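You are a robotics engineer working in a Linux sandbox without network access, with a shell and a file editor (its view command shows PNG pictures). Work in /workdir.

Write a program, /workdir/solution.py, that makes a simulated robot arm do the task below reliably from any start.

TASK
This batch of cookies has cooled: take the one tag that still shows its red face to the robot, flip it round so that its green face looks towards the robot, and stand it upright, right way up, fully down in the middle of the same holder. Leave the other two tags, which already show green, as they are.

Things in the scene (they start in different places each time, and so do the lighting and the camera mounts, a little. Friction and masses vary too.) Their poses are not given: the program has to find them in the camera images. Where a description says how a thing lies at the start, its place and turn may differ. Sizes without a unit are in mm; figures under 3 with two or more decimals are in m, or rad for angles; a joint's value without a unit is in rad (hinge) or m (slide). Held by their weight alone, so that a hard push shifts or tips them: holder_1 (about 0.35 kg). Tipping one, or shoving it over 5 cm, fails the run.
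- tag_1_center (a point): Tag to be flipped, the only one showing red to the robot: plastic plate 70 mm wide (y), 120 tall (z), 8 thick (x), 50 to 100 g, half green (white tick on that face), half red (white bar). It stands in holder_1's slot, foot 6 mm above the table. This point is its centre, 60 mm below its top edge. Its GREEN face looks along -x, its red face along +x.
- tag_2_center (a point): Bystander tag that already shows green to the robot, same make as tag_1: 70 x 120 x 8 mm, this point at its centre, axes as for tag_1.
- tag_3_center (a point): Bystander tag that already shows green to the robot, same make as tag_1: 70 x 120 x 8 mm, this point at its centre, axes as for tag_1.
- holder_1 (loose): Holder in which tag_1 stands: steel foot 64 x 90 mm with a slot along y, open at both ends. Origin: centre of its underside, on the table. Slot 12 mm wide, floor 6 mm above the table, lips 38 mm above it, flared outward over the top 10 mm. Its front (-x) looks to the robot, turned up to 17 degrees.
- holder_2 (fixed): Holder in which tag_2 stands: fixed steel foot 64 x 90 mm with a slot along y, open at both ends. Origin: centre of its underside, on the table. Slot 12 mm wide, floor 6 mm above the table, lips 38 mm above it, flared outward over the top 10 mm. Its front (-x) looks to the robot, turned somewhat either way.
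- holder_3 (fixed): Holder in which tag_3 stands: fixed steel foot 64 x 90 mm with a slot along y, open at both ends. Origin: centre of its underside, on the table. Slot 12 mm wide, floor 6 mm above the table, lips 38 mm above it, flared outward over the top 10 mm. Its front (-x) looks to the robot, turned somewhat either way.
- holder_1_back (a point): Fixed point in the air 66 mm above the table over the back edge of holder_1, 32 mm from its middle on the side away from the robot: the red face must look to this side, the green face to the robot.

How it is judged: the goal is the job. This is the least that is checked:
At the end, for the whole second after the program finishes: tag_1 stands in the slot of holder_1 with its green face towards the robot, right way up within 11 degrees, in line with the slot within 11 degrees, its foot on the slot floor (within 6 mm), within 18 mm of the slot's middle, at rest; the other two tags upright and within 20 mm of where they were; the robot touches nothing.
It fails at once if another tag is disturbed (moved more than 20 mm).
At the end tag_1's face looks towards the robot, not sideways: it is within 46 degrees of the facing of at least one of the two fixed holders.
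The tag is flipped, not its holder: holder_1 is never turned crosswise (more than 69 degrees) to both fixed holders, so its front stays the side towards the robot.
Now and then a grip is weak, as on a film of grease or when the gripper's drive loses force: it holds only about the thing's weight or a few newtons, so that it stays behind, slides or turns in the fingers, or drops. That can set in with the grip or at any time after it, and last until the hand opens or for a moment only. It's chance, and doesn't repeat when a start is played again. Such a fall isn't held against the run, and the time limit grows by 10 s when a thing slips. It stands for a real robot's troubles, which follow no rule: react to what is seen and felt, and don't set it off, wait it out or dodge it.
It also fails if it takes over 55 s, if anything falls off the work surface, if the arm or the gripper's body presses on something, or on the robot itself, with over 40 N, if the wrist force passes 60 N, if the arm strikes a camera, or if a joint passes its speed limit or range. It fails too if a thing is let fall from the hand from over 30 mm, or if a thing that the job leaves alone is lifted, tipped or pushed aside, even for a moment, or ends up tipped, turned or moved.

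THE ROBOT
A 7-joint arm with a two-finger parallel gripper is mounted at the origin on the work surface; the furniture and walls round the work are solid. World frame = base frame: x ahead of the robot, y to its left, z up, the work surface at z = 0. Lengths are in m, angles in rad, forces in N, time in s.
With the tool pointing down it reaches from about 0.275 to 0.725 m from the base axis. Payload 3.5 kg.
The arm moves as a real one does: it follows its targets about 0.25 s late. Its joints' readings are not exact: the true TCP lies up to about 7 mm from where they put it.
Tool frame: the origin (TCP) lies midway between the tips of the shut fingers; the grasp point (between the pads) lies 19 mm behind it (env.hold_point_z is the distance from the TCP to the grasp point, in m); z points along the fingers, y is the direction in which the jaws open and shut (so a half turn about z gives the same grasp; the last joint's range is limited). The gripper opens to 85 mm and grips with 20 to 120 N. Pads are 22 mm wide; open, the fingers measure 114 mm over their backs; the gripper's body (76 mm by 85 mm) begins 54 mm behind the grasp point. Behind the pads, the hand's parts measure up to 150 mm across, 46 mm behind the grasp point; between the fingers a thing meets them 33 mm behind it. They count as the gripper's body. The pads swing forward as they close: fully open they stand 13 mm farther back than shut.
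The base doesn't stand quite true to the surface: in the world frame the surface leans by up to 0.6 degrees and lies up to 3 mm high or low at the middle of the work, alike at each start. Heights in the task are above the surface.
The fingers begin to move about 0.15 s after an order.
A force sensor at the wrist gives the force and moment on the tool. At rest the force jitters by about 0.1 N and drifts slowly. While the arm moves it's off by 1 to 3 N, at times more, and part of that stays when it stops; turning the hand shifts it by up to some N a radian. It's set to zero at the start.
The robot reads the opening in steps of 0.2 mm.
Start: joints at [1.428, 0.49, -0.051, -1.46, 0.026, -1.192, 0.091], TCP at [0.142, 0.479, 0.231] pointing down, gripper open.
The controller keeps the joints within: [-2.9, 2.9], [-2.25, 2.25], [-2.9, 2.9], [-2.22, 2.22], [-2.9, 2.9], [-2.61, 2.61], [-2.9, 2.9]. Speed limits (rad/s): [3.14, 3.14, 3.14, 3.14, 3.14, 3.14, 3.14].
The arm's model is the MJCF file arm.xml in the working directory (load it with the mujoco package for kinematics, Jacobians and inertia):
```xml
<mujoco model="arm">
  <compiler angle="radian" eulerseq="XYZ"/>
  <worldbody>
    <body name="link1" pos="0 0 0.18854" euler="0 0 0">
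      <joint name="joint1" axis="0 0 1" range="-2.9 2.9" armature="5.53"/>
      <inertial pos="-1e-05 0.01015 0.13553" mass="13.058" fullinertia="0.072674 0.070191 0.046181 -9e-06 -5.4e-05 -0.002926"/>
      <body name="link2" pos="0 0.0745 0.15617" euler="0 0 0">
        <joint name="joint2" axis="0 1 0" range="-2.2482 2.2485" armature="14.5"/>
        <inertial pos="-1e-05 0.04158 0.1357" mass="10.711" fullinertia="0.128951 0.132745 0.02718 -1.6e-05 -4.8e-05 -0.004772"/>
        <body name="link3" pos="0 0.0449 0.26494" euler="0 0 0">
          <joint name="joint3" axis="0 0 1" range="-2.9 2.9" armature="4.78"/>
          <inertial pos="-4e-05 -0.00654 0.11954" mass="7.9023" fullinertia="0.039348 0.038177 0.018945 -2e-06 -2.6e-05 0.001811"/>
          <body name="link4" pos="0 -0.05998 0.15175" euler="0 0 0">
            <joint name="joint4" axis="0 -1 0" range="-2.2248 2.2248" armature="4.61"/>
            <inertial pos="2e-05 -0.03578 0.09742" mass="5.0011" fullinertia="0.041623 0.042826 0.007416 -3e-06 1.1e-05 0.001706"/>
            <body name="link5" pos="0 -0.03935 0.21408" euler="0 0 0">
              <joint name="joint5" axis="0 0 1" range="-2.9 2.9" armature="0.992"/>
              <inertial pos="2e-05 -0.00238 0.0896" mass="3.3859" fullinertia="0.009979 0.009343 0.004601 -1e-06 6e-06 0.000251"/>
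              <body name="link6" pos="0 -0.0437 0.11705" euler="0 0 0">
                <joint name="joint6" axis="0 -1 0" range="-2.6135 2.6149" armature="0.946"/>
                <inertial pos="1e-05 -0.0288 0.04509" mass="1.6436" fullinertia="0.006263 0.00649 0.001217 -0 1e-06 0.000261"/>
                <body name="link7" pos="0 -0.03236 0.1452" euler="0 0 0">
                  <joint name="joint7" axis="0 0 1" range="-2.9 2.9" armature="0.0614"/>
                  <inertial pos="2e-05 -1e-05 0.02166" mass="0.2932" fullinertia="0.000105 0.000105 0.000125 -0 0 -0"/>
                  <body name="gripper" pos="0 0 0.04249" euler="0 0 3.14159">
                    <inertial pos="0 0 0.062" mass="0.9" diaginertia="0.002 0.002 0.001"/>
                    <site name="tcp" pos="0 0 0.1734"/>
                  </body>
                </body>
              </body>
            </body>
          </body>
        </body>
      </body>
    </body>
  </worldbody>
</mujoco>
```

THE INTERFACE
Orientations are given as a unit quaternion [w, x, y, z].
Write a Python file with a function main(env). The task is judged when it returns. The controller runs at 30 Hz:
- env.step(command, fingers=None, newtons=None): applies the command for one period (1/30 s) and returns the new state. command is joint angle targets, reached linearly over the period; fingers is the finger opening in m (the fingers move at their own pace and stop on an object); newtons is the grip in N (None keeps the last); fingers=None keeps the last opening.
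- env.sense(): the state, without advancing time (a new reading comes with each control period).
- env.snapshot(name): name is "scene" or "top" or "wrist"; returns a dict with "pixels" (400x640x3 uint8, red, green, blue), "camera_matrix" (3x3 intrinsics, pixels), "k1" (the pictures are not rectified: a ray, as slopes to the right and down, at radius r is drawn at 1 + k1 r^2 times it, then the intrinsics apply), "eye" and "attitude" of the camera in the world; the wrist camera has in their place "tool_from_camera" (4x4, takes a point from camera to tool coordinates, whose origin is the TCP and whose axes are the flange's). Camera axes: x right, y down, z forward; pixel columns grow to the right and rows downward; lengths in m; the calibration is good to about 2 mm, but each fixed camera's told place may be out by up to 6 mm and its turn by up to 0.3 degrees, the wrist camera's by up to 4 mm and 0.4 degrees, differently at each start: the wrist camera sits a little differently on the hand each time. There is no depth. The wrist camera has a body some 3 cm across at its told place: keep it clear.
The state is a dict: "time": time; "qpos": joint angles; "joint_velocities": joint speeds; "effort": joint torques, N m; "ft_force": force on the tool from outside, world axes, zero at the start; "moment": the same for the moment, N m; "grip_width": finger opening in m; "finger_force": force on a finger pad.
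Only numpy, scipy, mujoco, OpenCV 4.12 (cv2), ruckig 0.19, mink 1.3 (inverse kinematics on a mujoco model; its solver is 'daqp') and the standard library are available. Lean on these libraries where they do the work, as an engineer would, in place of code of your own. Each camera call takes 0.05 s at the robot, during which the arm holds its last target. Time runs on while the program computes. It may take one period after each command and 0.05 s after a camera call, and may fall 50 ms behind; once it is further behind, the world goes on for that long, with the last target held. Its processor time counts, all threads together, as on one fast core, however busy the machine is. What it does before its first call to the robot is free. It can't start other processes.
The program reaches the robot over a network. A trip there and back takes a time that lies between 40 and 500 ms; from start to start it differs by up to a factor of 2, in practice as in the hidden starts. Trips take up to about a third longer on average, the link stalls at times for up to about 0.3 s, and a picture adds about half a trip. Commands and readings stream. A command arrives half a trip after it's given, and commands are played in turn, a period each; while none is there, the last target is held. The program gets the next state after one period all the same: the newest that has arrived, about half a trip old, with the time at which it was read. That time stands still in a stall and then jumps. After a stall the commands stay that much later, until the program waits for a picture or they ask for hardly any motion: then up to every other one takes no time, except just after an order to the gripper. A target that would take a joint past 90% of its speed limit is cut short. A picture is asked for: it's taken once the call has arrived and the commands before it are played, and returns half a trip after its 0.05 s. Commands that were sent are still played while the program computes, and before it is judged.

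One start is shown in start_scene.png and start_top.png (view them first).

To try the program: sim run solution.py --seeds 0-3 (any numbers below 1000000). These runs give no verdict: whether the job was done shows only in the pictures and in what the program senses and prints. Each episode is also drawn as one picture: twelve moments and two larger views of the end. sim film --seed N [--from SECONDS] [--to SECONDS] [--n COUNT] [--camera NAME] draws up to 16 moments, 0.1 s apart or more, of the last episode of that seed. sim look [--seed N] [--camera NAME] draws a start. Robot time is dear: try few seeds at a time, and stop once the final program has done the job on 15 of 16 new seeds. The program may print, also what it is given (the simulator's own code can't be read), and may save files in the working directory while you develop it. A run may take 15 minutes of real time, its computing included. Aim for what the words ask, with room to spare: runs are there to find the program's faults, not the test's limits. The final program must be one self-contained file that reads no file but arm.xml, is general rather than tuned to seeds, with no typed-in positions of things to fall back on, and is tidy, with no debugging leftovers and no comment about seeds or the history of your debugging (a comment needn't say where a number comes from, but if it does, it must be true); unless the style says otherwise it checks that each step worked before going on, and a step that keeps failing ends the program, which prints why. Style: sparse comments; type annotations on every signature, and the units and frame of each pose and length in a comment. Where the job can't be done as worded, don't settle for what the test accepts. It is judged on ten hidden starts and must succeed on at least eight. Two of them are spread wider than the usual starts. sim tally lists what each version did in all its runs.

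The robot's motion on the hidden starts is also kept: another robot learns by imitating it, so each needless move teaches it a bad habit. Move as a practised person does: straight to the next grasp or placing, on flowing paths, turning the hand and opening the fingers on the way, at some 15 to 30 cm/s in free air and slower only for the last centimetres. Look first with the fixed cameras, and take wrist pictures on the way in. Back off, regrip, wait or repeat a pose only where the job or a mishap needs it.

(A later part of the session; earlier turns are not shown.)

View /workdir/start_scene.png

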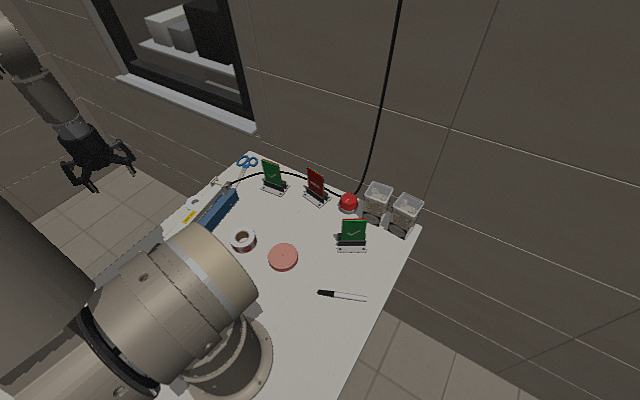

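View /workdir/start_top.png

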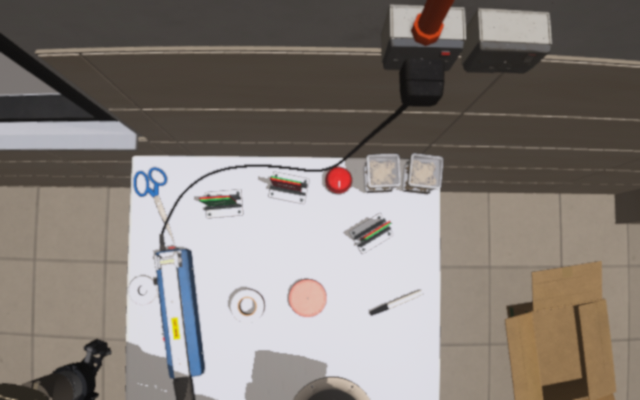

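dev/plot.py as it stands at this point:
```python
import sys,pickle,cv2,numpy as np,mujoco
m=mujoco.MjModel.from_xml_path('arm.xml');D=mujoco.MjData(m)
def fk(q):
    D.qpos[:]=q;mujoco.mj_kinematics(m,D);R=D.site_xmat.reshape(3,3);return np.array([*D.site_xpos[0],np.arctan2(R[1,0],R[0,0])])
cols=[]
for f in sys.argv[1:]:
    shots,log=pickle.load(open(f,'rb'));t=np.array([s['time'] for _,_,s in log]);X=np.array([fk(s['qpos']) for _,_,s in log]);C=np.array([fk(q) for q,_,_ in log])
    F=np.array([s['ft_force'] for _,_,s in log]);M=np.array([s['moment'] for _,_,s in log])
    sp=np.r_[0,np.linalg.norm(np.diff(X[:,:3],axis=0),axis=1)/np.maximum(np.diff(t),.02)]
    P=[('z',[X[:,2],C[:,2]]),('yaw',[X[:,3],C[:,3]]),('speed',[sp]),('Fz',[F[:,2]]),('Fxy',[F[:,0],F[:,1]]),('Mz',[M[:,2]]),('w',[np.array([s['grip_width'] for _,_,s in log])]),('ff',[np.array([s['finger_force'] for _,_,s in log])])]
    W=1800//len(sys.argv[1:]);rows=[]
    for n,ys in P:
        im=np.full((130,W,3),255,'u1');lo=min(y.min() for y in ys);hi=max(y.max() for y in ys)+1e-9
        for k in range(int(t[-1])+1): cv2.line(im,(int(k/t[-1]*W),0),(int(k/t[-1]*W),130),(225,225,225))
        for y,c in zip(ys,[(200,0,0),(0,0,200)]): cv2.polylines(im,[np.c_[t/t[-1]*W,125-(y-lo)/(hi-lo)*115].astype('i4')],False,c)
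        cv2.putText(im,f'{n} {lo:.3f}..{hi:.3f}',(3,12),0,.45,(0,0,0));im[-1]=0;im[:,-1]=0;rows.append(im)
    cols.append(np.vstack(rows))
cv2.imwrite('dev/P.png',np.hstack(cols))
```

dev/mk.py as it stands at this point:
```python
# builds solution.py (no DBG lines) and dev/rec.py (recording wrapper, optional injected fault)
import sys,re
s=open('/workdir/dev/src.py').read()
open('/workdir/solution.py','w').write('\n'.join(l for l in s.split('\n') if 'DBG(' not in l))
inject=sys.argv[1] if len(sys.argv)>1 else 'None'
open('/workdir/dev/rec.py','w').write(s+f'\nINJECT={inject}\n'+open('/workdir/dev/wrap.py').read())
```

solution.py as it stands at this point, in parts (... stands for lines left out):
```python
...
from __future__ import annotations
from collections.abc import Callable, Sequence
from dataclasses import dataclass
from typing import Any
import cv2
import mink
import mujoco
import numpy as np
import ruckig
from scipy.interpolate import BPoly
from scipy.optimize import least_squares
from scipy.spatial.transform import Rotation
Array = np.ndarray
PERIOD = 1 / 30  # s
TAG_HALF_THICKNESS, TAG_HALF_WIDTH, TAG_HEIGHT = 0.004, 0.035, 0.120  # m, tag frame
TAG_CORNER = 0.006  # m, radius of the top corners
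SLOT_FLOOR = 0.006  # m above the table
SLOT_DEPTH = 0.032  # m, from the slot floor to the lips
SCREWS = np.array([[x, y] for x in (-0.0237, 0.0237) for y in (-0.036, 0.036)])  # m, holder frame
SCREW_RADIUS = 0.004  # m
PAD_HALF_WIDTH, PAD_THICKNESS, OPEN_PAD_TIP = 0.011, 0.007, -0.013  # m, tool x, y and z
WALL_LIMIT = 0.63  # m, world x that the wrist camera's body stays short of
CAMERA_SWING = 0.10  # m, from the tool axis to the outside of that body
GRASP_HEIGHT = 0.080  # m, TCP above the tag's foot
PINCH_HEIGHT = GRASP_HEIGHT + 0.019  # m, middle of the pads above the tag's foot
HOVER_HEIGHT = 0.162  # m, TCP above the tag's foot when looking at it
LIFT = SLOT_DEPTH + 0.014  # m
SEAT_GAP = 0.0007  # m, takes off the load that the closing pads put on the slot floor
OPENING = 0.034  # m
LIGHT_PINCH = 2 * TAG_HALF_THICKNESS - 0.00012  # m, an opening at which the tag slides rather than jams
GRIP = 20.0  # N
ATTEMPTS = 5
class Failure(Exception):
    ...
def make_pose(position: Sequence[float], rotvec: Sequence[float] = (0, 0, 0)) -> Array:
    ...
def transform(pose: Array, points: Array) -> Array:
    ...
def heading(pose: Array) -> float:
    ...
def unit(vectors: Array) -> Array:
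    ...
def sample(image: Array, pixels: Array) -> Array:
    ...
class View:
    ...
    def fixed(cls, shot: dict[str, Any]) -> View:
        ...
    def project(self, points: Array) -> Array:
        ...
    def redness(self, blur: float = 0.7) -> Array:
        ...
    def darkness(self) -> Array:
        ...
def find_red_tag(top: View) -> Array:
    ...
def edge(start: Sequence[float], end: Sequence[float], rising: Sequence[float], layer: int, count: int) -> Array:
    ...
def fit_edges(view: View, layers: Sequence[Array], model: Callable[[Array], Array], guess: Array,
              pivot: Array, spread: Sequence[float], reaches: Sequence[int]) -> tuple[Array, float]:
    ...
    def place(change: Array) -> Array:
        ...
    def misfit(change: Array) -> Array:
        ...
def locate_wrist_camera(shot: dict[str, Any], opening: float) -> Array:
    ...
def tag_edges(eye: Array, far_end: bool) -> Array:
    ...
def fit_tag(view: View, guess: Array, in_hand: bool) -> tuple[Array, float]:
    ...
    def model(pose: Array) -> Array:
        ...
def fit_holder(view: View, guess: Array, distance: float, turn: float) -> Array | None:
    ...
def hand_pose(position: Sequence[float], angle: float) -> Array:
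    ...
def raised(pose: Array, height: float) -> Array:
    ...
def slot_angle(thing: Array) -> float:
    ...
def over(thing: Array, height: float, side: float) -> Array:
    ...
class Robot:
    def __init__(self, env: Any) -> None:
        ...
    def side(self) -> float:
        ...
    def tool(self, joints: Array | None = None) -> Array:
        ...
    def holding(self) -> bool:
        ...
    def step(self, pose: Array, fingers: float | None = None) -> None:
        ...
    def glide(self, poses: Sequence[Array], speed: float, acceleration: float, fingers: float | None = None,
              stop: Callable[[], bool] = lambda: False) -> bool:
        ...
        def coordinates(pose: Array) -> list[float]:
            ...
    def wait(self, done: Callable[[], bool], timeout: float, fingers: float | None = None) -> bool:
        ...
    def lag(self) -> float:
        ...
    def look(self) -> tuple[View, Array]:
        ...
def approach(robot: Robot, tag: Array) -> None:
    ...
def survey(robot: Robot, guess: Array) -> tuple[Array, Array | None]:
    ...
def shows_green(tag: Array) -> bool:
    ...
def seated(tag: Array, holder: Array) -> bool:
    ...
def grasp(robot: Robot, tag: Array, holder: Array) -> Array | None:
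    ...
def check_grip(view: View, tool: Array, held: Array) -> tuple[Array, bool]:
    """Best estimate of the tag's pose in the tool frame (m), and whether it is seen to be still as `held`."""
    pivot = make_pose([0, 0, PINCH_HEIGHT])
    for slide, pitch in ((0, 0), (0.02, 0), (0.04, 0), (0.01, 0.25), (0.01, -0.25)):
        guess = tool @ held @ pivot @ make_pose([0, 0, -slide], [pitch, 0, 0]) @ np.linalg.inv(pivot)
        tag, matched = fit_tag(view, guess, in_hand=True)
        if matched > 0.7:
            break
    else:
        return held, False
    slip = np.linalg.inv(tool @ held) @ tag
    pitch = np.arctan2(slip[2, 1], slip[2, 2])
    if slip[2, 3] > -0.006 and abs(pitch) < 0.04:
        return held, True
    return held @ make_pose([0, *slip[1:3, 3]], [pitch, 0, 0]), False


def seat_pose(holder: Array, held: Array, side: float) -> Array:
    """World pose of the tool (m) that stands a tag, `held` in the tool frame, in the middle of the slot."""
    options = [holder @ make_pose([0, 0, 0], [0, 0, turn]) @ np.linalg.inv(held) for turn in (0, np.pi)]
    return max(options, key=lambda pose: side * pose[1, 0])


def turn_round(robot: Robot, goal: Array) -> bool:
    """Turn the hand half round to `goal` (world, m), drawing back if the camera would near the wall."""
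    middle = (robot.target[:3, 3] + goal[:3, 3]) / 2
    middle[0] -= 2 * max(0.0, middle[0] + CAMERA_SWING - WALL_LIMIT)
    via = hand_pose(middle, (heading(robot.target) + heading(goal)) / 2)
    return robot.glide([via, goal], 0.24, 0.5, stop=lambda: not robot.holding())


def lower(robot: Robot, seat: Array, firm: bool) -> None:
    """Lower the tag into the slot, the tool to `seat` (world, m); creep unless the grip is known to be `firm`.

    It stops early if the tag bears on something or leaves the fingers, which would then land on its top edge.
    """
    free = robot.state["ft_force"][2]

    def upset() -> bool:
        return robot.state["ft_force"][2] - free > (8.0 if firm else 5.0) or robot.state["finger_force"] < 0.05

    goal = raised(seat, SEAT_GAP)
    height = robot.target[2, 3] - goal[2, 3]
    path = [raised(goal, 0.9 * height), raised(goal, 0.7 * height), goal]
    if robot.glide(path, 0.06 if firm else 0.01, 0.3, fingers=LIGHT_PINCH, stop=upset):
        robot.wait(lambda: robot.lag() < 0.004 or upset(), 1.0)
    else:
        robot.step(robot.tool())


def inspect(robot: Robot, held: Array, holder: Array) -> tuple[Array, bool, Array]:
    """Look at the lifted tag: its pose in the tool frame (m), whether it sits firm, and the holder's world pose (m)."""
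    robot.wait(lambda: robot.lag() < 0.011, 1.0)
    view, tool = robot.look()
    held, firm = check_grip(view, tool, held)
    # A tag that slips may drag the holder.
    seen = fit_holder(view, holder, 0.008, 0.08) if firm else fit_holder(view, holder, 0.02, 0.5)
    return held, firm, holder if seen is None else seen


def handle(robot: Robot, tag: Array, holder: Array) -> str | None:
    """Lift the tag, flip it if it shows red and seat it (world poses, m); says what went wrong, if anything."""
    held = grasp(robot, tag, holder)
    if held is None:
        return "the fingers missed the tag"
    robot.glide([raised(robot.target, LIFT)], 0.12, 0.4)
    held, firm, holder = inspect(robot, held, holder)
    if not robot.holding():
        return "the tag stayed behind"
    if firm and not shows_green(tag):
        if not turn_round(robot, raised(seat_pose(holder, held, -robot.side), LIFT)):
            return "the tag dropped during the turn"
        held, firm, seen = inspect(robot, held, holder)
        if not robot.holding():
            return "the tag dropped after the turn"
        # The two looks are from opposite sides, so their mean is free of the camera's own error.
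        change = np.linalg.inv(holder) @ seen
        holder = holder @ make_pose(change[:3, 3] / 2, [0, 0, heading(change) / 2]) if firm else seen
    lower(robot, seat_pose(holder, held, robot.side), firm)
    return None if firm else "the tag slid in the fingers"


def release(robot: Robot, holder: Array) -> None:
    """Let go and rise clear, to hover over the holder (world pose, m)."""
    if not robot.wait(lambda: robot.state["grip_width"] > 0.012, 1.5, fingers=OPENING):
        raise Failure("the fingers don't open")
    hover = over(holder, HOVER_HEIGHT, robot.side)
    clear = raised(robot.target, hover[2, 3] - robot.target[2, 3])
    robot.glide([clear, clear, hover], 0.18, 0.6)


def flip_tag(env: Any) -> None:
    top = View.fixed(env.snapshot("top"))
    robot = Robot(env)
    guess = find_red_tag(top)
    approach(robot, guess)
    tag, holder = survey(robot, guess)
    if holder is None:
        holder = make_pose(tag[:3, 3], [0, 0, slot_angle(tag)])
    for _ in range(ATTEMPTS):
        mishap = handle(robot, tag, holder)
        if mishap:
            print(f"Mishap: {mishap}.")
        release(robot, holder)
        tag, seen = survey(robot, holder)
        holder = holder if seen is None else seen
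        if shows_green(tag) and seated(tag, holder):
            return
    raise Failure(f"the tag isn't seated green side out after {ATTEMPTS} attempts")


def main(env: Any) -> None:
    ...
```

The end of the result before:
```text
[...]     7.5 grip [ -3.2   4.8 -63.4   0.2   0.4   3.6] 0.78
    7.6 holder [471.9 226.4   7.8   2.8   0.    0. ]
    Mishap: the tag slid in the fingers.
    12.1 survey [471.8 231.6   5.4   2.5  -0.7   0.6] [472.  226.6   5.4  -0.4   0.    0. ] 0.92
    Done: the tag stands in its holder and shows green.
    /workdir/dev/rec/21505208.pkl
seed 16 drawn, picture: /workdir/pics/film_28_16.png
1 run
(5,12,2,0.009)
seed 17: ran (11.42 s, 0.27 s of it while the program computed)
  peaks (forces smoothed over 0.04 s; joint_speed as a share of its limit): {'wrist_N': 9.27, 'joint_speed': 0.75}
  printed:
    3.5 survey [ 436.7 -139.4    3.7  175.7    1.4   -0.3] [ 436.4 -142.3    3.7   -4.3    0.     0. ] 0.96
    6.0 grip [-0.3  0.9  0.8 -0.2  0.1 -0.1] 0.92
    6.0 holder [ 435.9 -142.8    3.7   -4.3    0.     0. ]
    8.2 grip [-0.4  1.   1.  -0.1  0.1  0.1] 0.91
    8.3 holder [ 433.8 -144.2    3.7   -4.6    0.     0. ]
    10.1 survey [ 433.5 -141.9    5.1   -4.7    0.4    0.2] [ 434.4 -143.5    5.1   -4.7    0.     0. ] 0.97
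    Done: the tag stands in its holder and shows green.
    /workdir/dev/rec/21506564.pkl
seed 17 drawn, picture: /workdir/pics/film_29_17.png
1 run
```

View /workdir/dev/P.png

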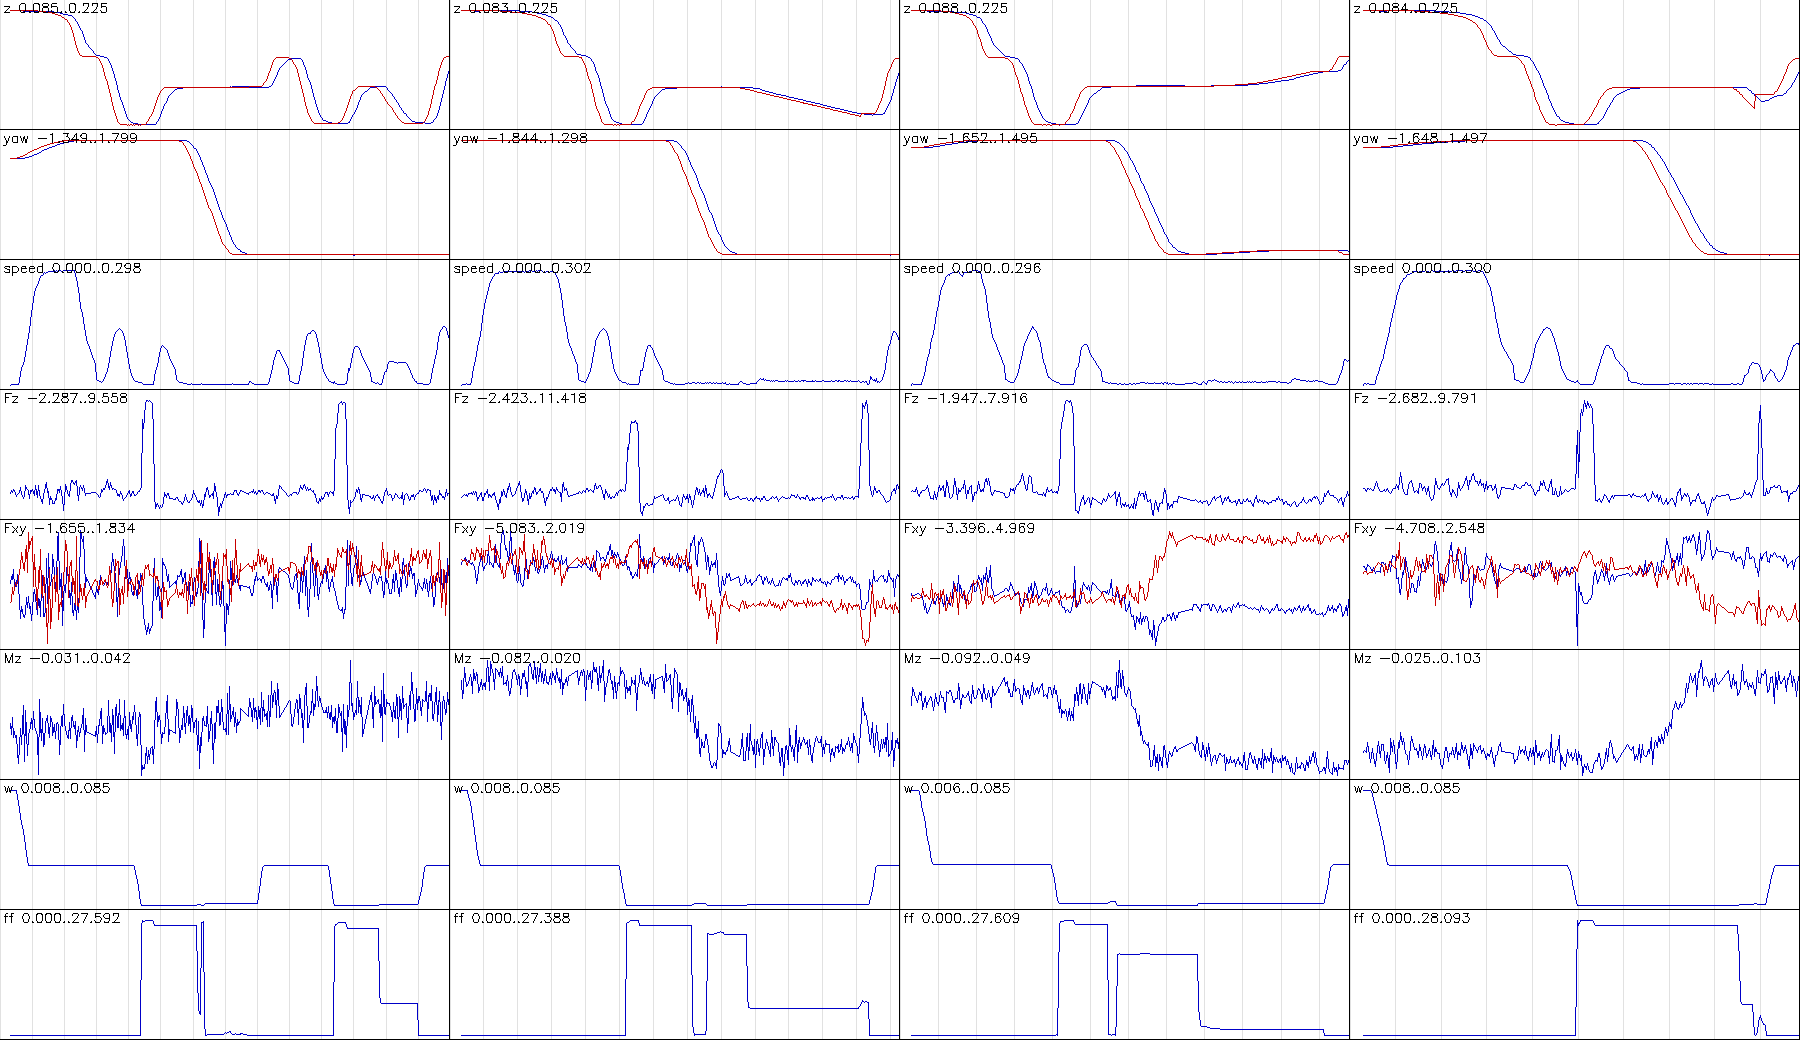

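```bash
cd /workdir; python - <<'E'
s=open('dev/src.py').read()
def rep(a,b,new):
    global s
    i=s.index(a);j=s.index(b) if b else len(s);s=s[:i]+new+s[j:]
rep("def turn_round","def lower",'''def turn_round(robot: Robot, goal: Array) -> bool:
    """Turn the hand half round to `goal` (world, m), drawing back if the camera would near the wall.

    False if the tag drops, or if the grip changes while the tag could still sink into the slot and twist the holder.
    """
    start, pinch = robot.target, robot.state["finger_force"]

    def slipping() -> bool:
        in_line = abs(heading(robot.tool()) - heading(start)) < 0.35
        return not robot.holding() or (in_line and abs(robot.state["finger_force"] - pinch) > 0.8)

    middle = (start[:3, 3] + goal[:3, 3]) / 2
    middle[0] -= 2 * max(0.0, middle[0] + CAMERA_SWING - WALL_LIMIT)
    via = hand_pose(middle, (heading(start) + heading(goal)) / 2)
    if robot.glide([via, goal], 0.23, 0.5, stop=slipping):
        return True
    if robot.holding():
        robot.glide([start], 0.23, 2.0)
    return False


''')
rep("    if firm and not shows_green(tag):","def release",'''    if firm and not shows_green(tag):
        turned = turn_round(robot, raised(seat_pose(holder, held, -robot.side), LIFT))
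        if not robot.holding():
            return "the tag dropped during the turn"
        held, firm, seen = inspect(robot, held, holder)
        if not robot.holding():
            return "the tag dropped after the turn"
        firm = firm and turned
        # The two looks are from opposite sides, so their mean is free of the camera's own error.
        change = np.linalg.inv(holder) @ seen
        holder = holder @ make_pose(change[:3, 3] / 2, [0, 0, heading(change) / 2]) if firm else seen
    lower(robot, seat_pose(holder, held, robot.side), firm)
    return None if firm else "the tag slipped in the fingers"


''')
s=s.replace("return held @ make_pose([0, *slip[1:3, 3]], [pitch, 0, 0]), False","return held @ make_pose([0, slip[1, 3], max(slip[2, 3], -LIFT)], [pitch, 0, 0]), False")
s=s.replace("robot.lag() < 0.011","robot.lag() < 0.009")
s=s.replace('''    top = View.fixed(env.snapshot("top"))
    robot = Robot(env)
    guess = find_red_tag(top)
''','''    robot = Robot(env)
    guess = find_red_tag(View.fixed(env.snapshot("top")))
''')
open('dev/src.py','w').write(s)
E
sed -i 's/k=1+(shots\[1\]\[0\]==.scene.)/k=0/' dev/t3.py; mv dev/rec/*.pkl dev/old
i=18; for inj in "(4,1,6,0.009)" "(4,4,2,0.009)"; do echo $inj; python dev/mk.py "$inj"; sim run dev/rec.py --seeds $i | grep -v screws; i=$((i+1)); done; python dev/plot.py dev/rec/*.pkl; cat solution.py
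```

View /workdir/dev/P.png

```text
(4,1,6,0.009)
seed 18: ran (16.92 s, 0.4 s of it while the program computed)
  peaks (forces smoothed over 0.04 s; joint_speed as a share of its limit): {'wrist_N': 8.29, 'joint_speed': 0.72}
  printed:
    3.9 survey [ 478.6 -131.     6.9  166.5    1.1   -0.3] [ 477.5 -135.4    6.9  -14.1    0.     0. ] 0.98
    6.4 grip [ 0.   1.5  0.6 -0.2  0.1  0.1] 0.89
    6.4 holder [ 476.8 -136.3    6.9  -13.5    0.     0. ]
    Mishap: the tag dropped during the turn.
    8.1 survey [ 478.7 -126.1    5.8  169.3    1.2   -0.3] [ 476.2 -136.8    5.8  -14.2    0.     0. ] 0.98
    10.6 grip [-0.2  0.4 -0.7 -0.3  0.  -0.2] 0.92
    10.7 holder [ 476.3 -136.3    5.8  -11.3    0.     0. ]
    12.9 grip [-0.5  0.5 -0.7 -0.3  0.1 -0. ] 0.92
    13.0 holder [ 474.4 -137.9    5.8  -11.     0.     0. ]
    15.6 survey [ 475.6 -136.4    5.2  -11.6   -1.9    0.6] [ 474.9 -137.2    5.2  -11.1    0.     0. ] 0.97
    Done: the tag stands in its holder and shows green.
    /workdir/dev/rec/21512576.pkl
seed 18 drawn, picture: /workdir/pics/film_30_18.png
1 run
(4,4,2,0.009)
seed 19: ran (18.42 s, 0.47 s of it while the program computed)
  peaks (forces smoothed over 0.04 s; joint_speed as a share of its limit): {'wrist_N': 7.81, 'joint_speed': 0.72}
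  printed:
    3.3 survey [481.6  35.3   5.6 164.9   0.9  -0.7] [481.4  34.8   5.6 -14.9   0.    0. ] 0.96
    5.9 grip [ 0.1  1.7  3.6 -0.2  0.2 -0. ] 0.87
    6.0 holder [480.2  34.1   5.6 -15.1   0.    0. ]
    7.1 grip [ -0.1   0.8 -15.7  -0.1   0.3  -0.2] 0.92
    7.1 holder [481.5  33.2   5.6 -18.9   0.    0. ]
    Mishap: the tag slipped in the fingers.
    9.2 survey [482.3  37.2   6.8 162.3  -0.6  -0.7] [481.7  33.7   6.8 -18.2   0.    0. ] 0.9
    11.8 grip [-0.1  1.   1.4 -0.2  0.2 -0.4] 0.92
    11.9 holder [481.   33.4   6.8 -17.9   0.    0. ]
    14.2 grip [-0.2  1.1  0.9 -0.2  0.2 -0.3] 0.89
    14.3 holder [479.3  31.4   6.8 -17.4   0.    0. ]
    17.1 survey [480.4  34.    5.  -18.2  -1.    0.5] [479.3  32.2   5.  -17.9   0.    0. ] 0.96
    Done: the tag stands in its holder and shows green.
    /workdir/dev/rec/21514410.pkl
seed 19 drawn, picture: /workdir/pics/film_31_19.png
1 run
"""Flip the one red-facing tag in its holder so that it shows green to the robot.

Units are m, rad, N and s. A pose is a 4x4 matrix, in the world frame unless noted.
Tag frame: origin at the middle of its foot, red face along +x, z up.
Holder frame: origin at the middle of the slot floor, slot along y, +x away from the robot.
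"""
from __future__ import annotations

from collections.abc import Callable, Sequence
from dataclasses import dataclass
from typing import Any

import cv2
import mink
import mujoco
import numpy as np
import ruckig
from scipy.interpolate import BPoly
from scipy.optimize import least_squares
from scipy.spatial.transform import Rotation

Array = np.ndarray

PERIOD = 1 / 30  # s
TAG_HALF_THICKNESS, TAG_HALF_WIDTH, TAG_HEIGHT = 0.004, 0.035, 0.120  # m, tag frame
TAG_CORNER = 0.006  # m, radius of the top corners
SLOT_FLOOR = 0.006  # m above the table
SLOT_DEPTH = 0.032  # m, from the slot floor to the lips
SCREWS = np.array([[x, y] for x in (-0.0237, 0.0237) for y in (-0.036, 0.036)])  # m, holder frame
SCREW_RADIUS = 0.004  # m
PAD_HALF_WIDTH, PAD_THICKNESS, OPEN_PAD_TIP = 0.011, 0.007, -0.013  # m, tool x, y and z

WALL_LIMIT = 0.63  # m, world x that the wrist camera's body stays short of
CAMERA_SWING = 0.10  # m, from the tool axis to the outside of that body

GRASP_HEIGHT = 0.080  # m, TCP above the tag's foot
PINCH_HEIGHT = GRASP_HEIGHT + 0.019  # m, middle of the pads above the tag's foot
HOVER_HEIGHT = 0.162  # m, TCP above the tag's foot when looking at it
LIFT = SLOT_DEPTH + 0.014  # m
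SEAT_GAP = 0.0007  # m, takes off the load that the closing pads put on the slot floor
OPENING = 0.034  # m
LIGHT_PINCH = 2 * TAG_HALF_THICKNESS - 0.00012  # m, an opening at which the tag slides rather than jams
GRIP = 20.0  # N
ATTEMPTS = 5


class Failure(Exception):
    """A step that can't be completed."""


def make_pose(position: Sequence[float], rotvec: Sequence[float] = (0, 0, 0)) -> Array:
    """Pose from a position (m) and a rotation vector (rad) in the same frame."""
    pose = np.eye(4)
    pose[:3, :3] = cv2.Rodrigues(np.array(rotvec, float))[0]
    pose[:3, 3] = position
    return pose


def transform(pose: Array, points: Array) -> Array:
    """Take points (m) from the pose's own frame to its parent frame."""
    return points @ pose[:3, :3].T + pose[:3, 3]


def heading(pose: Array) -> float:
    """Angle (rad) of the pose's x axis about its parent frame's z."""
    return float(np.arctan2(pose[1, 0], pose[0, 0]))


def unit(vectors: Array) -> Array:
    return vectors / np.linalg.norm(vectors, axis=-1, keepdims=True)


def sample(image: Array, pixels: Array) -> Array:
    """Interpolate an image at a 2-D grid of (column, row) positions."""
    return cv2.remap(image, pixels.astype(np.float32), None, cv2.INTER_LINEAR, borderMode=cv2.BORDER_REPLICATE)


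@dataclass
class View:
    shot: dict[str, Any]
    camera: Array  # camera pose in the view's frame (world or tool), m

    @classmethod
    def fixed(cls, shot: dict[str, Any]) -> View:
        return cls(shot, make_pose(shot["eye"], Rotation.from_quat(shot["attitude"], scalar_first=True).as_rotvec()))

    def project(self, points: Array) -> Array:
        """Pixel positions of points given in the view's frame (m)."""
        local = (points - self.camera[:3, 3]) @ self.camera[:3, :3]
        slopes = local[..., :2] / local[..., 2:]
        slopes *= 1 + self.shot["k1"] * (slopes ** 2).sum(-1, keepdims=True)
        matrix = self.shot["camera_matrix"]
        return slopes * np.diag(matrix)[:2] + matrix[:2, 2]

    def redness(self, blur: float = 0.7) -> Array:
        """Image that is positive on red, negative on green and near zero on grey."""
        rgb = cv2.GaussianBlur(self.shot["pixels"].astype(np.float32), (0, 0), blur)
        return (rgb[..., 0] - rgb[..., 1]) / 128

    def darkness(self) -> Array:
        """Image whose steps are brightness ratios, so shadows don't weaken them."""
        grey = cv2.cvtColor(self.shot["pixels"], cv2.COLOR_RGB2GRAY).astype(np.float32)
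        return -np.log(cv2.GaussianBlur(grey, (0, 0), 0.7) + 25)


def find_red_tag(top: View) -> Array:
    """Rough world pose (m) of the tag whose top edge is red in front and green behind, seen from above."""
    cell = 0.002  # m
    x, y = np.meshgrid(np.arange(0.25, 0.73, cell), np.arange(-0.5, 0.5, cell), indexing="ij")  # m, world
    plane = np.stack([x, y, np.full_like(x, SLOT_FLOOR + TAG_HEIGHT)], -1)
    colour = sample(top.redness(0.3), top.project(plane))
    seam = np.sqrt(np.maximum(np.roll(colour, 1, 0), 0) * np.maximum(-np.roll(colour, -1, 0), 0))
    span = 2 * round(TAG_HALF_WIDTH / cell) + 1
    peak = plane.reshape(-1, 3)[cv2.blur(seam, (span, span // 3)).argmax()]
    seam *= np.linalg.norm(plane - peak, axis=-1) < 1.5 * TAG_HALF_WIDTH
    stripe = seam > max(0.3 * seam.max(), 0.04)
    if stripe.sum() < 20:
        raise Failure("no tag shows red to the robot")
    points = plane[stripe][:, :2]
    along = np.linalg.eigh(np.cov(points.T, aweights=seam[stripe]))[1][:, 1]
    middle = np.average(points, axis=0, weights=seam[stripe])
    return make_pose([*middle, SLOT_FLOOR], [0, 0, np.pi - np.arctan(along[0] / along[1])])


def edge(start: Sequence[float], end: Sequence[float], rising: Sequence[float], layer: int, count: int) -> Array:
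    """Samples of a model edge (m, model frame), across which an image layer rises towards `rising`.

    Each row holds the point, the edge's direction, the rising direction and the layer.
    """
    along = unit(np.subtract(end, start))
    return np.hstack([np.linspace(start, end, count), np.tile([*along, *rising, layer], (count, 1))])


def fit_edges(view: View, layers: Sequence[Array], model: Callable[[Array], Array], guess: Array,
              pivot: Array, spread: Sequence[float], reaches: Sequence[int]) -> tuple[Array, float]:
    """Pose (view's frame, m) that puts a model's edges on the picture's, and the share that matched.

    `spread` is the guess's uncertainty about `pivot` (3 m, 3 rad, model frame); `reaches` are search ranges (px).
    """
    def place(change: Array) -> Array:
        return guess @ make_pose(pivot + change[:3] * spread[:3], change[3:] * spread[3:]) @ make_pose(-pivot)

    def misfit(change: Array) -> Array:
        return ((view.project(transform(place(change), edges[:, :3])) - targets) * normals).sum(1)

    change = np.zeros(6)
    for reach in reaches:
        pose = place(change)
        edges = model(pose)
        at, along, rising = (view.project(transform(pose, edges[:, :3] + 1e-4 * step))
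                             for step in (0, edges[:, 3:6], edges[:, 6:9]))
        along = unit(along - at)
        normals = along[:, ::-1] * [1, -1]
        normals *= np.sign((normals * (rising - at)).sum(1, keepdims=True))
        lines = at[:, None] + np.arange(-reach - 1, reach + 1.1, 0.25)[:, None] * normals[:, None]
        rows = np.arange(len(edges))
        # A step has to show on two neighbouring lines, which rules out edges that run at a slant.
        profiles = np.array([[sample(layer, lines + side * along[:, None]) for layer in layers]
                             for side in (-0.7, 0.7)])[:, edges[:, 9].astype(int), rows]
        steps = (profiles[..., 8:] - profiles[..., :-8]).min(0)
        steps *= steps > 0.65 * profiles[..., 8:].max(0)
        best = steps.argmax(1)
        targets = lines[rows, best + 4]
        seen = (steps[rows, best] > 0.08) & ((targets > 1) & (targets < np.array(layers[0].shape[::-1]) - 2)).all(1)
        for _ in range(2):
            scale = max(0.7, reach / 4)
            weights = seen / np.hypot(scale, misfit(change))
            change = least_squares(lambda c: np.concatenate([weights * misfit(c), c]), change, method="lm", max_nfev=15).x
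    return place(change), float(np.mean(seen & (np.abs(misfit(change)) < 1.5)))


def locate_wrist_camera(shot: dict[str, Any], opening: float) -> Array:
    """Camera pose in the tool frame (m), corrected by where it sees the fully open pads."""
    told = shot["tool_from_camera"]
    half, tip = PAD_HALF_WIDTH, OPEN_PAD_TIP
    outline = []
    for side in (-1, 1):
        y = side * opening / 2
        outline += [edge([half, y + side * 0.001, tip], [half, y + side * (PAD_THICKNESS - 0.001), tip], [0, 0, -1], 0, 8),
                    edge([half - 0.003, y, tip], [0.003 - half, y, tip], [0, side, 0], 0, 10),
                    edge([-half, y, tip - 0.003], [-half, y, tip - 0.025], [0, side, 0], 0, 10)]
    view = View(shot, told)
    shift, matched = fit_edges(view, [view.darkness()], lambda _: np.vstack(outline), np.eye(4),
                               told[:3, 3], [0.003] * 3 + [0.002] * 3, (14, 8, 4, 2))
    return np.linalg.inv(shift) @ told if matched > 0.5 else told


def tag_edges(eye: Array, far_end: bool) -> Array:
    """The edges of a tag's rim that show from `eye` (m, tag frame). Layers: 0 red, 1 green."""
    side, end = np.sign(eye[:2])
    half, y, top, flat = TAG_HALF_THICKNESS, end * TAG_HALF_WIDTH, TAG_HEIGHT, TAG_HALF_WIDTH - TAG_CORNER
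    corner = np.array([0, -end * flat, top - TAG_CORNER])
    sight = unit((corner - eye)[1:])
    outward = end * np.array([0, sight[1], -sight[0]])
    horizon = corner + TAG_CORNER * outward
    edges = []
    for x, rising, layer in ((0, [1, 0, 0], 0), (0, [-1, 0, 0], 1), (-side * half, [side, 0, 0], int(side > 0))):
        edges += [edge([x, -flat, top], [x, flat, top], rising, layer, 14),
                  edge([x, y, 0.005], [x, y, top - TAG_CORNER], rising, layer, 14)]
    for sign, layer in ((1, 0), (-1, 1)):
        inner, outer = np.array([[0.3 * sign * half, 0, 0], [0.7 * sign * half, 0, 0]])
        edges.append(edge(inner + [0, y, 0], outer + [0, y, 0], [0, 0, 1], layer, 4))
        if far_end:
            edges.append(edge(inner + horizon, outer + horizon, -outward, layer, 4))
    return np.vstack(edges)


def fit_tag(view: View, guess: Array, in_hand: bool) -> tuple[Array, float]:
    """Tag pose (view's frame, m) near a guess, and the share of its edges that matched."""
    def model(pose: Array) -> Array:
        # The palm hides the far end of a held tag.
        return tag_edges(transform(np.linalg.inv(pose), view.camera[:3, 3]), far_end=not in_hand)

    redness = view.redness()
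    spread = [0.001, 0.001, 0.01, 0.05, 0.005, 0.005] if in_hand else [0.01, 0.01, 0.007, 0.012, 0.06, 0.05]
    return fit_edges(view, [np.maximum(redness, 0), np.maximum(-redness, 0)], model, guess,
                     np.array([0, 0, PINCH_HEIGHT]), spread, (48, 48, 24, 12, 6, 3))


def fit_holder(view: View, guess: Array, distance: float, turn: float) -> Array | None:
    """Holder pose (world, m) within `distance` (m) and `turn` (rad) of a guess, found by its four screw heads."""
    cell = 0.0005  # m
    size, shift = 160, round(distance / cell)
    x, y = np.mgrid[-size:size + 1, -size:size + 1] * cell
    dark = sample(view.darkness(), view.project(transform(guess, np.stack([x, y, 0 * x], -1))))
    slope = np.array(np.gradient(cv2.GaussianBlur(dark, (0, 0), 1.0)))
    slope /= np.linalg.norm(slope, axis=0) + 0.02
    offsets = np.mgrid[-12:13, -12:13] * cell
    radius = np.linalg.norm(offsets, axis=0)
    ring = np.exp(-((radius - SCREW_RADIUS) / 0.0007) ** 2)
    inward = -offsets / (radius + 1e-9) * ring / ring.sum()
    spot = np.maximum(sum(cv2.filter2D(slope[axis], -1, inward[axis]) for axis in (0, 1)), 0) ** 2
    window = (2 * shift + 1,) * 2
    angles = np.arange(-turn, turn, 0.005)
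    scores = np.array([sum(cv2.getRectSubPix(spot, window, tuple(size + screw[::-1] / cell))
                           for screw in SCREWS @ make_pose([0, 0, 0], [0, 0, angle])[:2, :2].T) for angle in angles])
    k, i, j = np.unravel_index(scores.argmax(), scores.shape)
    if scores[k, i, j] < 0.9:
        return None
    return guess @ make_pose([(i - shift) * cell, (j - shift) * cell, 0], [0, 0, angles[k]])


def hand_pose(position: Sequence[float], angle: float) -> Array:
    """World pose of the tool pointing down, TCP at `position` (m), its x axis at `angle` (rad) from world x."""
    return make_pose(position, [0, 0, angle]) @ np.diag([1.0, -1.0, -1.0, 1.0])


def raised(pose: Array, height: float) -> Array:
    """A world pose moved up by `height` (m)."""
    return make_pose([0, 0, height]) @ pose


def slot_angle(thing: Array) -> float:
    """Turn (rad) of a tag or holder from square to the world's axes, whichever way round it faces."""
    return float(np.arctan(np.tan(heading(thing))))


def over(thing: Array, height: float, side: float) -> Array:
    """Tool pose `height` (m) above a tag or holder, jaws across it, camera to the left (side 1) or right (-1)."""
    return hand_pose(thing[:3, 3] + [0, 0, height], slot_angle(thing) + side * np.pi / 2)


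class Robot:
    def __init__(self, env: Any) -> None:
        model = mujoco.MjModel.from_xml_path("arm.xml")
        self.env = env
        self.commanded, self.measured = mink.Configuration(model), mink.Configuration(model)
        self.reach = mink.FrameTask("tcp", "site", position_cost=1.0, orientation_cost=1.0)
        self.elbow = mink.PostureTask(model, cost=[0, 0, 0.02, 0, 0, 0, 0])
        self.state = env.sense()
        self.commanded.update(self.state["qpos"])
        self.elbow.set_target(self.state["qpos"])
        self.target = self.tool()  # last commanded tool pose, world, m
        shot = env.snapshot("wrist")
        self.camera = locate_wrist_camera(shot, self.state["grip_width"])  # tool frame, m

    @property
    def side(self) -> float:
        """1 if the wrist camera is on the left of the hand as the robot sees it, else -1."""
        return float(np.sign(heading(self.target)))

    def tool(self, joints: Array | None = None) -> Array:
        """World pose of the tool (m) at the given joint angles, by default the measured ones."""
        self.measured.update(self.state["qpos"] if joints is None else joints)
        return self.measured.get_transform_frame_to_world("tcp", "site").as_matrix()

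    def holding(self) -> bool:
        return abs(self.state["grip_width"] - 2 * TAG_HALF_THICKNESS) < 0.004

    def step(self, pose: Array, fingers: float | None = None) -> None:
        """Command a world pose of the tool (m), and a finger opening (m), for one period."""
        self.target = pose
        self.reach.set_target(mink.SE3.from_matrix(pose))
        for _ in range(2):
            velocity = mink.solve_ik(self.commanded, [self.reach, self.elbow], 1.0, "daqp", 1e-6)
            self.commanded.integrate_inplace(velocity, 1.0)
        self.state = self.env.step(self.commanded.q, fingers=fingers, newtons=GRIP)

    def glide(self, poses: Sequence[Array], speed: float, acceleration: float, fingers: float | None = None,
              stop: Callable[[], bool] = lambda: False) -> bool:
        """Follow the Bezier curve from the last target by way of `poses` (world, m); False if `stop` cut it short.

        `speed` (m/s) and `acceleration` (m/s^2) count a turn of 1 rad as 0.1 m.
        """
        def coordinates(pose: Array) -> list[float]:
            tilt = cv2.Rodrigues(pose[:3, :3] @ hand_pose([0, 0, 0], heading(pose))[:3, :3].T)[0].ravel()
            return [*pose[:3, 3], heading(pose), *tilt]

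        curve = BPoly(np.array([coordinates(pose) for pose in (self.target, *poses)])[:, None], [0, 1])
        knots = np.linspace(0, 1, 200)
        strides = np.linalg.norm(np.diff(curve(knots), axis=0) * [1, 1, 1, 0.1, 0.1, 0.1, 0.1], axis=1)
        arc = np.concatenate([[0], np.cumsum(strides)])
        limits, timing = ruckig.InputParameter(1), ruckig.Trajectory(1)
        limits.target_position = [arc[-1]]
        limits.max_velocity, limits.max_acceleration, limits.max_jerk = [speed], [acceleration], [8 * acceleration]
        ruckig.Ruckig(1).calculate(limits, timing)
        for time in np.linspace(0, timing.duration, int(timing.duration / PERIOD) + 2)[1:]:
            point = curve(np.interp(timing.at_time(time)[0][0], arc, knots))
            self.step(make_pose(point[:3], point[4:]) @ hand_pose([0, 0, 0], point[3]), fingers)
            if stop():
                return False
        return True

    def wait(self, done: Callable[[], bool], timeout: float, fingers: float | None = None) -> bool:
        """Hold the last target until `done`, at most for `timeout` (s)."""
        for _ in range(round(timeout / PERIOD)):
            if done():
                return True
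            self.step(self.target, fingers)
        return done()

    def lag(self) -> float:
        """Distance (m) by which the tool trails its target, 1 rad counting as 0.1 m."""
        error = np.linalg.inv(self.target) @ self.tool()
        return float(np.hypot(np.linalg.norm(error[:3, 3]), 0.1 * heading(error)))

    def look(self) -> tuple[View, Array]:
        """A wrist picture as a world-frame view, and the tool's world pose (m) when it was taken."""
        before = self.state["qpos"]
        shot = self.env.snapshot("wrist")
        self.state = self.env.sense()
        tool = self.tool(0.35 * before + 0.65 * self.state["qpos"])
        return View(shot, tool @ self.camera), tool


def approach(robot: Robot, tag: Array) -> None:
    """Swing round the base and come down to hover over a tag (world pose, m)."""
    start, hover = robot.target, over(tag, HOVER_HEIGHT, robot.side)
    ends = np.array([start[:2, 3], hover[:2, 3]])
    middle = ends.mean(0) * np.linalg.norm(ends, axis=1).mean() / np.linalg.norm(ends.mean(0))
    high = raised(hover, 0.05)
    via = hand_pose([*middle, max(start[2, 3], high[2, 3])], heading(hover))
    robot.glide([via, high, high, hover], 0.30, 0.6, fingers=OPENING)


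def survey(robot: Robot, guess: Array) -> tuple[Array, Array | None]:
    """World poses (m) of the tag standing under the hand, whichever way it faces, and of its holder."""
    robot.wait(lambda: robot.lag() < 0.018, 1.0)
    view, _ = robot.look()
    fits = [fit_tag(view, guess @ make_pose([0, 0, 0], [0, 0, turn]), in_hand=False) for turn in (0, np.pi)]
    tag, matched = max(fits, key=lambda fit: fit[1])
    if matched < 0.7:
        raise Failure("the tag isn't standing at its holder")
    floor = tag[2, 3] if abs(tag[2, 3] - guess[2, 3]) < 0.015 else guess[2, 3]
    holder = fit_holder(view, make_pose([*tag[:2, 3], floor], [0, 0, slot_angle(tag)]), 0.025, 0.15)
    return tag, holder


def shows_green(tag: Array) -> bool:
    """Whether a tag (world pose, m) has its green face to the robot."""
    return bool(tag[0, 0] > 0)


def seated(tag: Array, holder: Array) -> bool:
    """Whether a tag stands upright on the floor of the slot, in its middle (world poses, m)."""
    offset = np.abs(transform(np.linalg.inv(holder), tag[:3, 3]))
    return bool((offset < [0.005, 0.008, 0.005]).all() and tag[2, 2] > np.cos(0.1))


def grasp(robot: Robot, tag: Array, holder: Array) -> Array | None:
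    """Pinch the top of a tag in its holder (world poses, m); its pose in the tool frame (m), or None if missed."""
    along = transform(np.linalg.inv(holder), tag[:3, 3])[1]
    # The pads stand a leaning tag upright, so they close over the middle of the slot.
    upright = make_pose([*transform(holder, np.array([0, along, 0]))[:2], tag[2, 3]], [0, 0, heading(tag)])
    lean = abs(transform(np.linalg.inv(upright) @ tag, np.array([0, 0, TAG_HEIGHT]))[0])
    goal = over(upright, GRASP_HEIGHT, robot.side)
    robot.glide([raised(goal, 0.065), raised(goal, 0.05), goal], 0.16, 0.6,
                fingers=max(OPENING, 2 * lean + 0.024))
    robot.wait(lambda: robot.lag() < 0.01, 1.0)
    if not robot.wait(lambda: robot.holding() and robot.state["finger_force"] > 0.3, 1.2, fingers=0.0):
        return None
    return np.linalg.inv(goal) @ upright


def check_grip(view: View, tool: Array, held: Array) -> tuple[Array, bool]:
    """Best estimate of the tag's pose in the tool frame (m), and whether it is seen to be still as `held`."""
    pivot = make_pose([0, 0, PINCH_HEIGHT])
    for slide, pitch in ((0, 0), (0.02, 0), (0.04, 0), (0.01, 0.25), (0.01, -0.25)):
        guess = tool @ held @ pivot @ make_pose([0, 0, -slide], [pitch, 0, 0]) @ np.linalg.inv(pivot)
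        tag, matched = fit_tag(view, guess, in_hand=True)
        if matched > 0.7:
            break
    else:
        return held, False
    slip = np.linalg.inv(tool @ held) @ tag
    pitch = np.arctan2(slip[2, 1], slip[2, 2])
    if slip[2, 3] > -0.006 and abs(pitch) < 0.04:
        return held, True
    return held @ make_pose([0, slip[1, 3], max(slip[2, 3], -LIFT)], [pitch, 0, 0]), False


def seat_pose(holder: Array, held: Array, side: float) -> Array:
    """World pose of the tool (m) that stands a tag, `held` in the tool frame, in the middle of the slot."""
    options = [holder @ make_pose([0, 0, 0], [0, 0, turn]) @ np.linalg.inv(held) for turn in (0, np.pi)]
    return max(options, key=lambda pose: side * pose[1, 0])


def turn_round(robot: Robot, goal: Array) -> bool:
    """Turn the hand half round to `goal` (world, m), drawing back if the camera would near the wall.

    False if the tag drops, or if the grip changes while the tag could still sink into the slot and twist the holder.
    """
    start, pinch = robot.target, robot.state["finger_force"]

    def slipping() -> bool:
        in_line = abs(heading(robot.tool()) - heading(start)) < 0.35
        return not robot.holding() or (in_line and abs(robot.state["finger_force"] - pinch) > 0.8)

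    middle = (start[:3, 3] + goal[:3, 3]) / 2
    middle[0] -= 2 * max(0.0, middle[0] + CAMERA_SWING - WALL_LIMIT)
    via = hand_pose(middle, (heading(start) + heading(goal)) / 2)
    if robot.glide([via, goal], 0.23, 0.5, stop=slipping):
        return True
    if robot.holding():
        robot.glide([start], 0.23, 2.0)
    return False


def lower(robot: Robot, seat: Array, firm: bool) -> None:
    """Lower the tag into the slot, the tool to `seat` (world, m); creep unless the grip is known to be `firm`.

    It stops early if the tag bears on something or leaves the fingers, which would then land on its top edge.
    """
    free = robot.state["ft_force"][2]

    def upset() -> bool:
        return robot.state["ft_force"][2] - free > (8.0 if firm else 5.0) or robot.state["finger_force"] < 0.05

    goal = raised(seat, SEAT_GAP)
    height = robot.target[2, 3] - goal[2, 3]
    path = [raised(goal, 0.9 * height), raised(goal, 0.7 * height), goal]
    if robot.glide(path, 0.06 if firm else 0.01, 0.3, fingers=LIGHT_PINCH, stop=upset):
        robot.wait(lambda: robot.lag() < 0.004 or upset(), 1.0)
    else:
        robot.step(robot.tool())


def inspect(robot: Robot, held: Array, holder: Array) -> tuple[Array, bool, Array]:
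    """Look at the lifted tag: its pose in the tool frame (m), whether it sits firm, and the holder's world pose (m)."""
    robot.wait(lambda: robot.lag() < 0.009, 1.0)
    view, tool = robot.look()
    held, firm = check_grip(view, tool, held)
    # A tag that slips may drag the holder.
    seen = fit_holder(view, holder, 0.008, 0.08) if firm else fit_holder(view, holder, 0.02, 0.5)
    return held, firm, holder if seen is None else seen


def handle(robot: Robot, tag: Array, holder: Array) -> str | None:
    """Lift the tag, flip it if it shows red and seat it (world poses, m); says what went wrong, if anything."""
    held = grasp(robot, tag, holder)
    if held is None:
        return "the fingers missed the tag"
    robot.glide([raised(robot.target, LIFT)], 0.12, 0.4)
    held, firm, holder = inspect(robot, held, holder)
    if not robot.holding():
        return "the tag stayed behind"
    if firm and not shows_green(tag):
        turned = turn_round(robot, raised(seat_pose(holder, held, -robot.side), LIFT))
        if not robot.holding():
            return "the tag dropped during the turn"
        held, firm, seen = inspect(robot, held, holder)
        if not robot.holding():
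            return "the tag dropped after the turn"
        firm = firm and turned
        # The two looks are from opposite sides, so their mean is free of the camera's own error.
        change = np.linalg.inv(holder) @ seen
        holder = holder @ make_pose(change[:3, 3] / 2, [0, 0, heading(change) / 2]) if firm else seen
    lower(robot, seat_pose(holder, held, robot.side), firm)
    return None if firm else "the tag slipped in the fingers"


def release(robot: Robot, holder: Array) -> None:
    """Let go and rise clear, to hover over the holder (world pose, m)."""
    if not robot.wait(lambda: robot.state["grip_width"] > 0.012, 1.5, fingers=OPENING):
        raise Failure("the fingers don't open")
    hover = over(holder, HOVER_HEIGHT, robot.side)
    clear = raised(robot.target, hover[2, 3] - robot.target[2, 3])
    robot.glide([clear, clear, hover], 0.18, 0.6)


def flip_tag(env: Any) -> None:
    robot = Robot(env)
    guess = find_red_tag(View.fixed(env.snapshot("top")))
    approach(robot, guess)
    tag, holder = survey(robot, guess)
    if holder is None:
        holder = make_pose(tag[:3, 3], [0, 0, slot_angle(tag)])
    for _ in range(ATTEMPTS):
        mishap = handle(robot, tag, holder)
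        if mishap:
            print(f"Mishap: {mishap}.")
        release(robot, holder)
        tag, seen = survey(robot, holder)
        holder = holder if seen is None else seen
        if shows_green(tag) and seated(tag, holder):
            return
    raise Failure(f"the tag isn't seated green side out after {ATTEMPTS} attempts")


def main(env: Any) -> None:
    try:
        flip_tag(env)
        print("Done: the tag stands in its holder and shows green.")
    except Failure as failure:
        print(f"Stopped: {failure}.")
```

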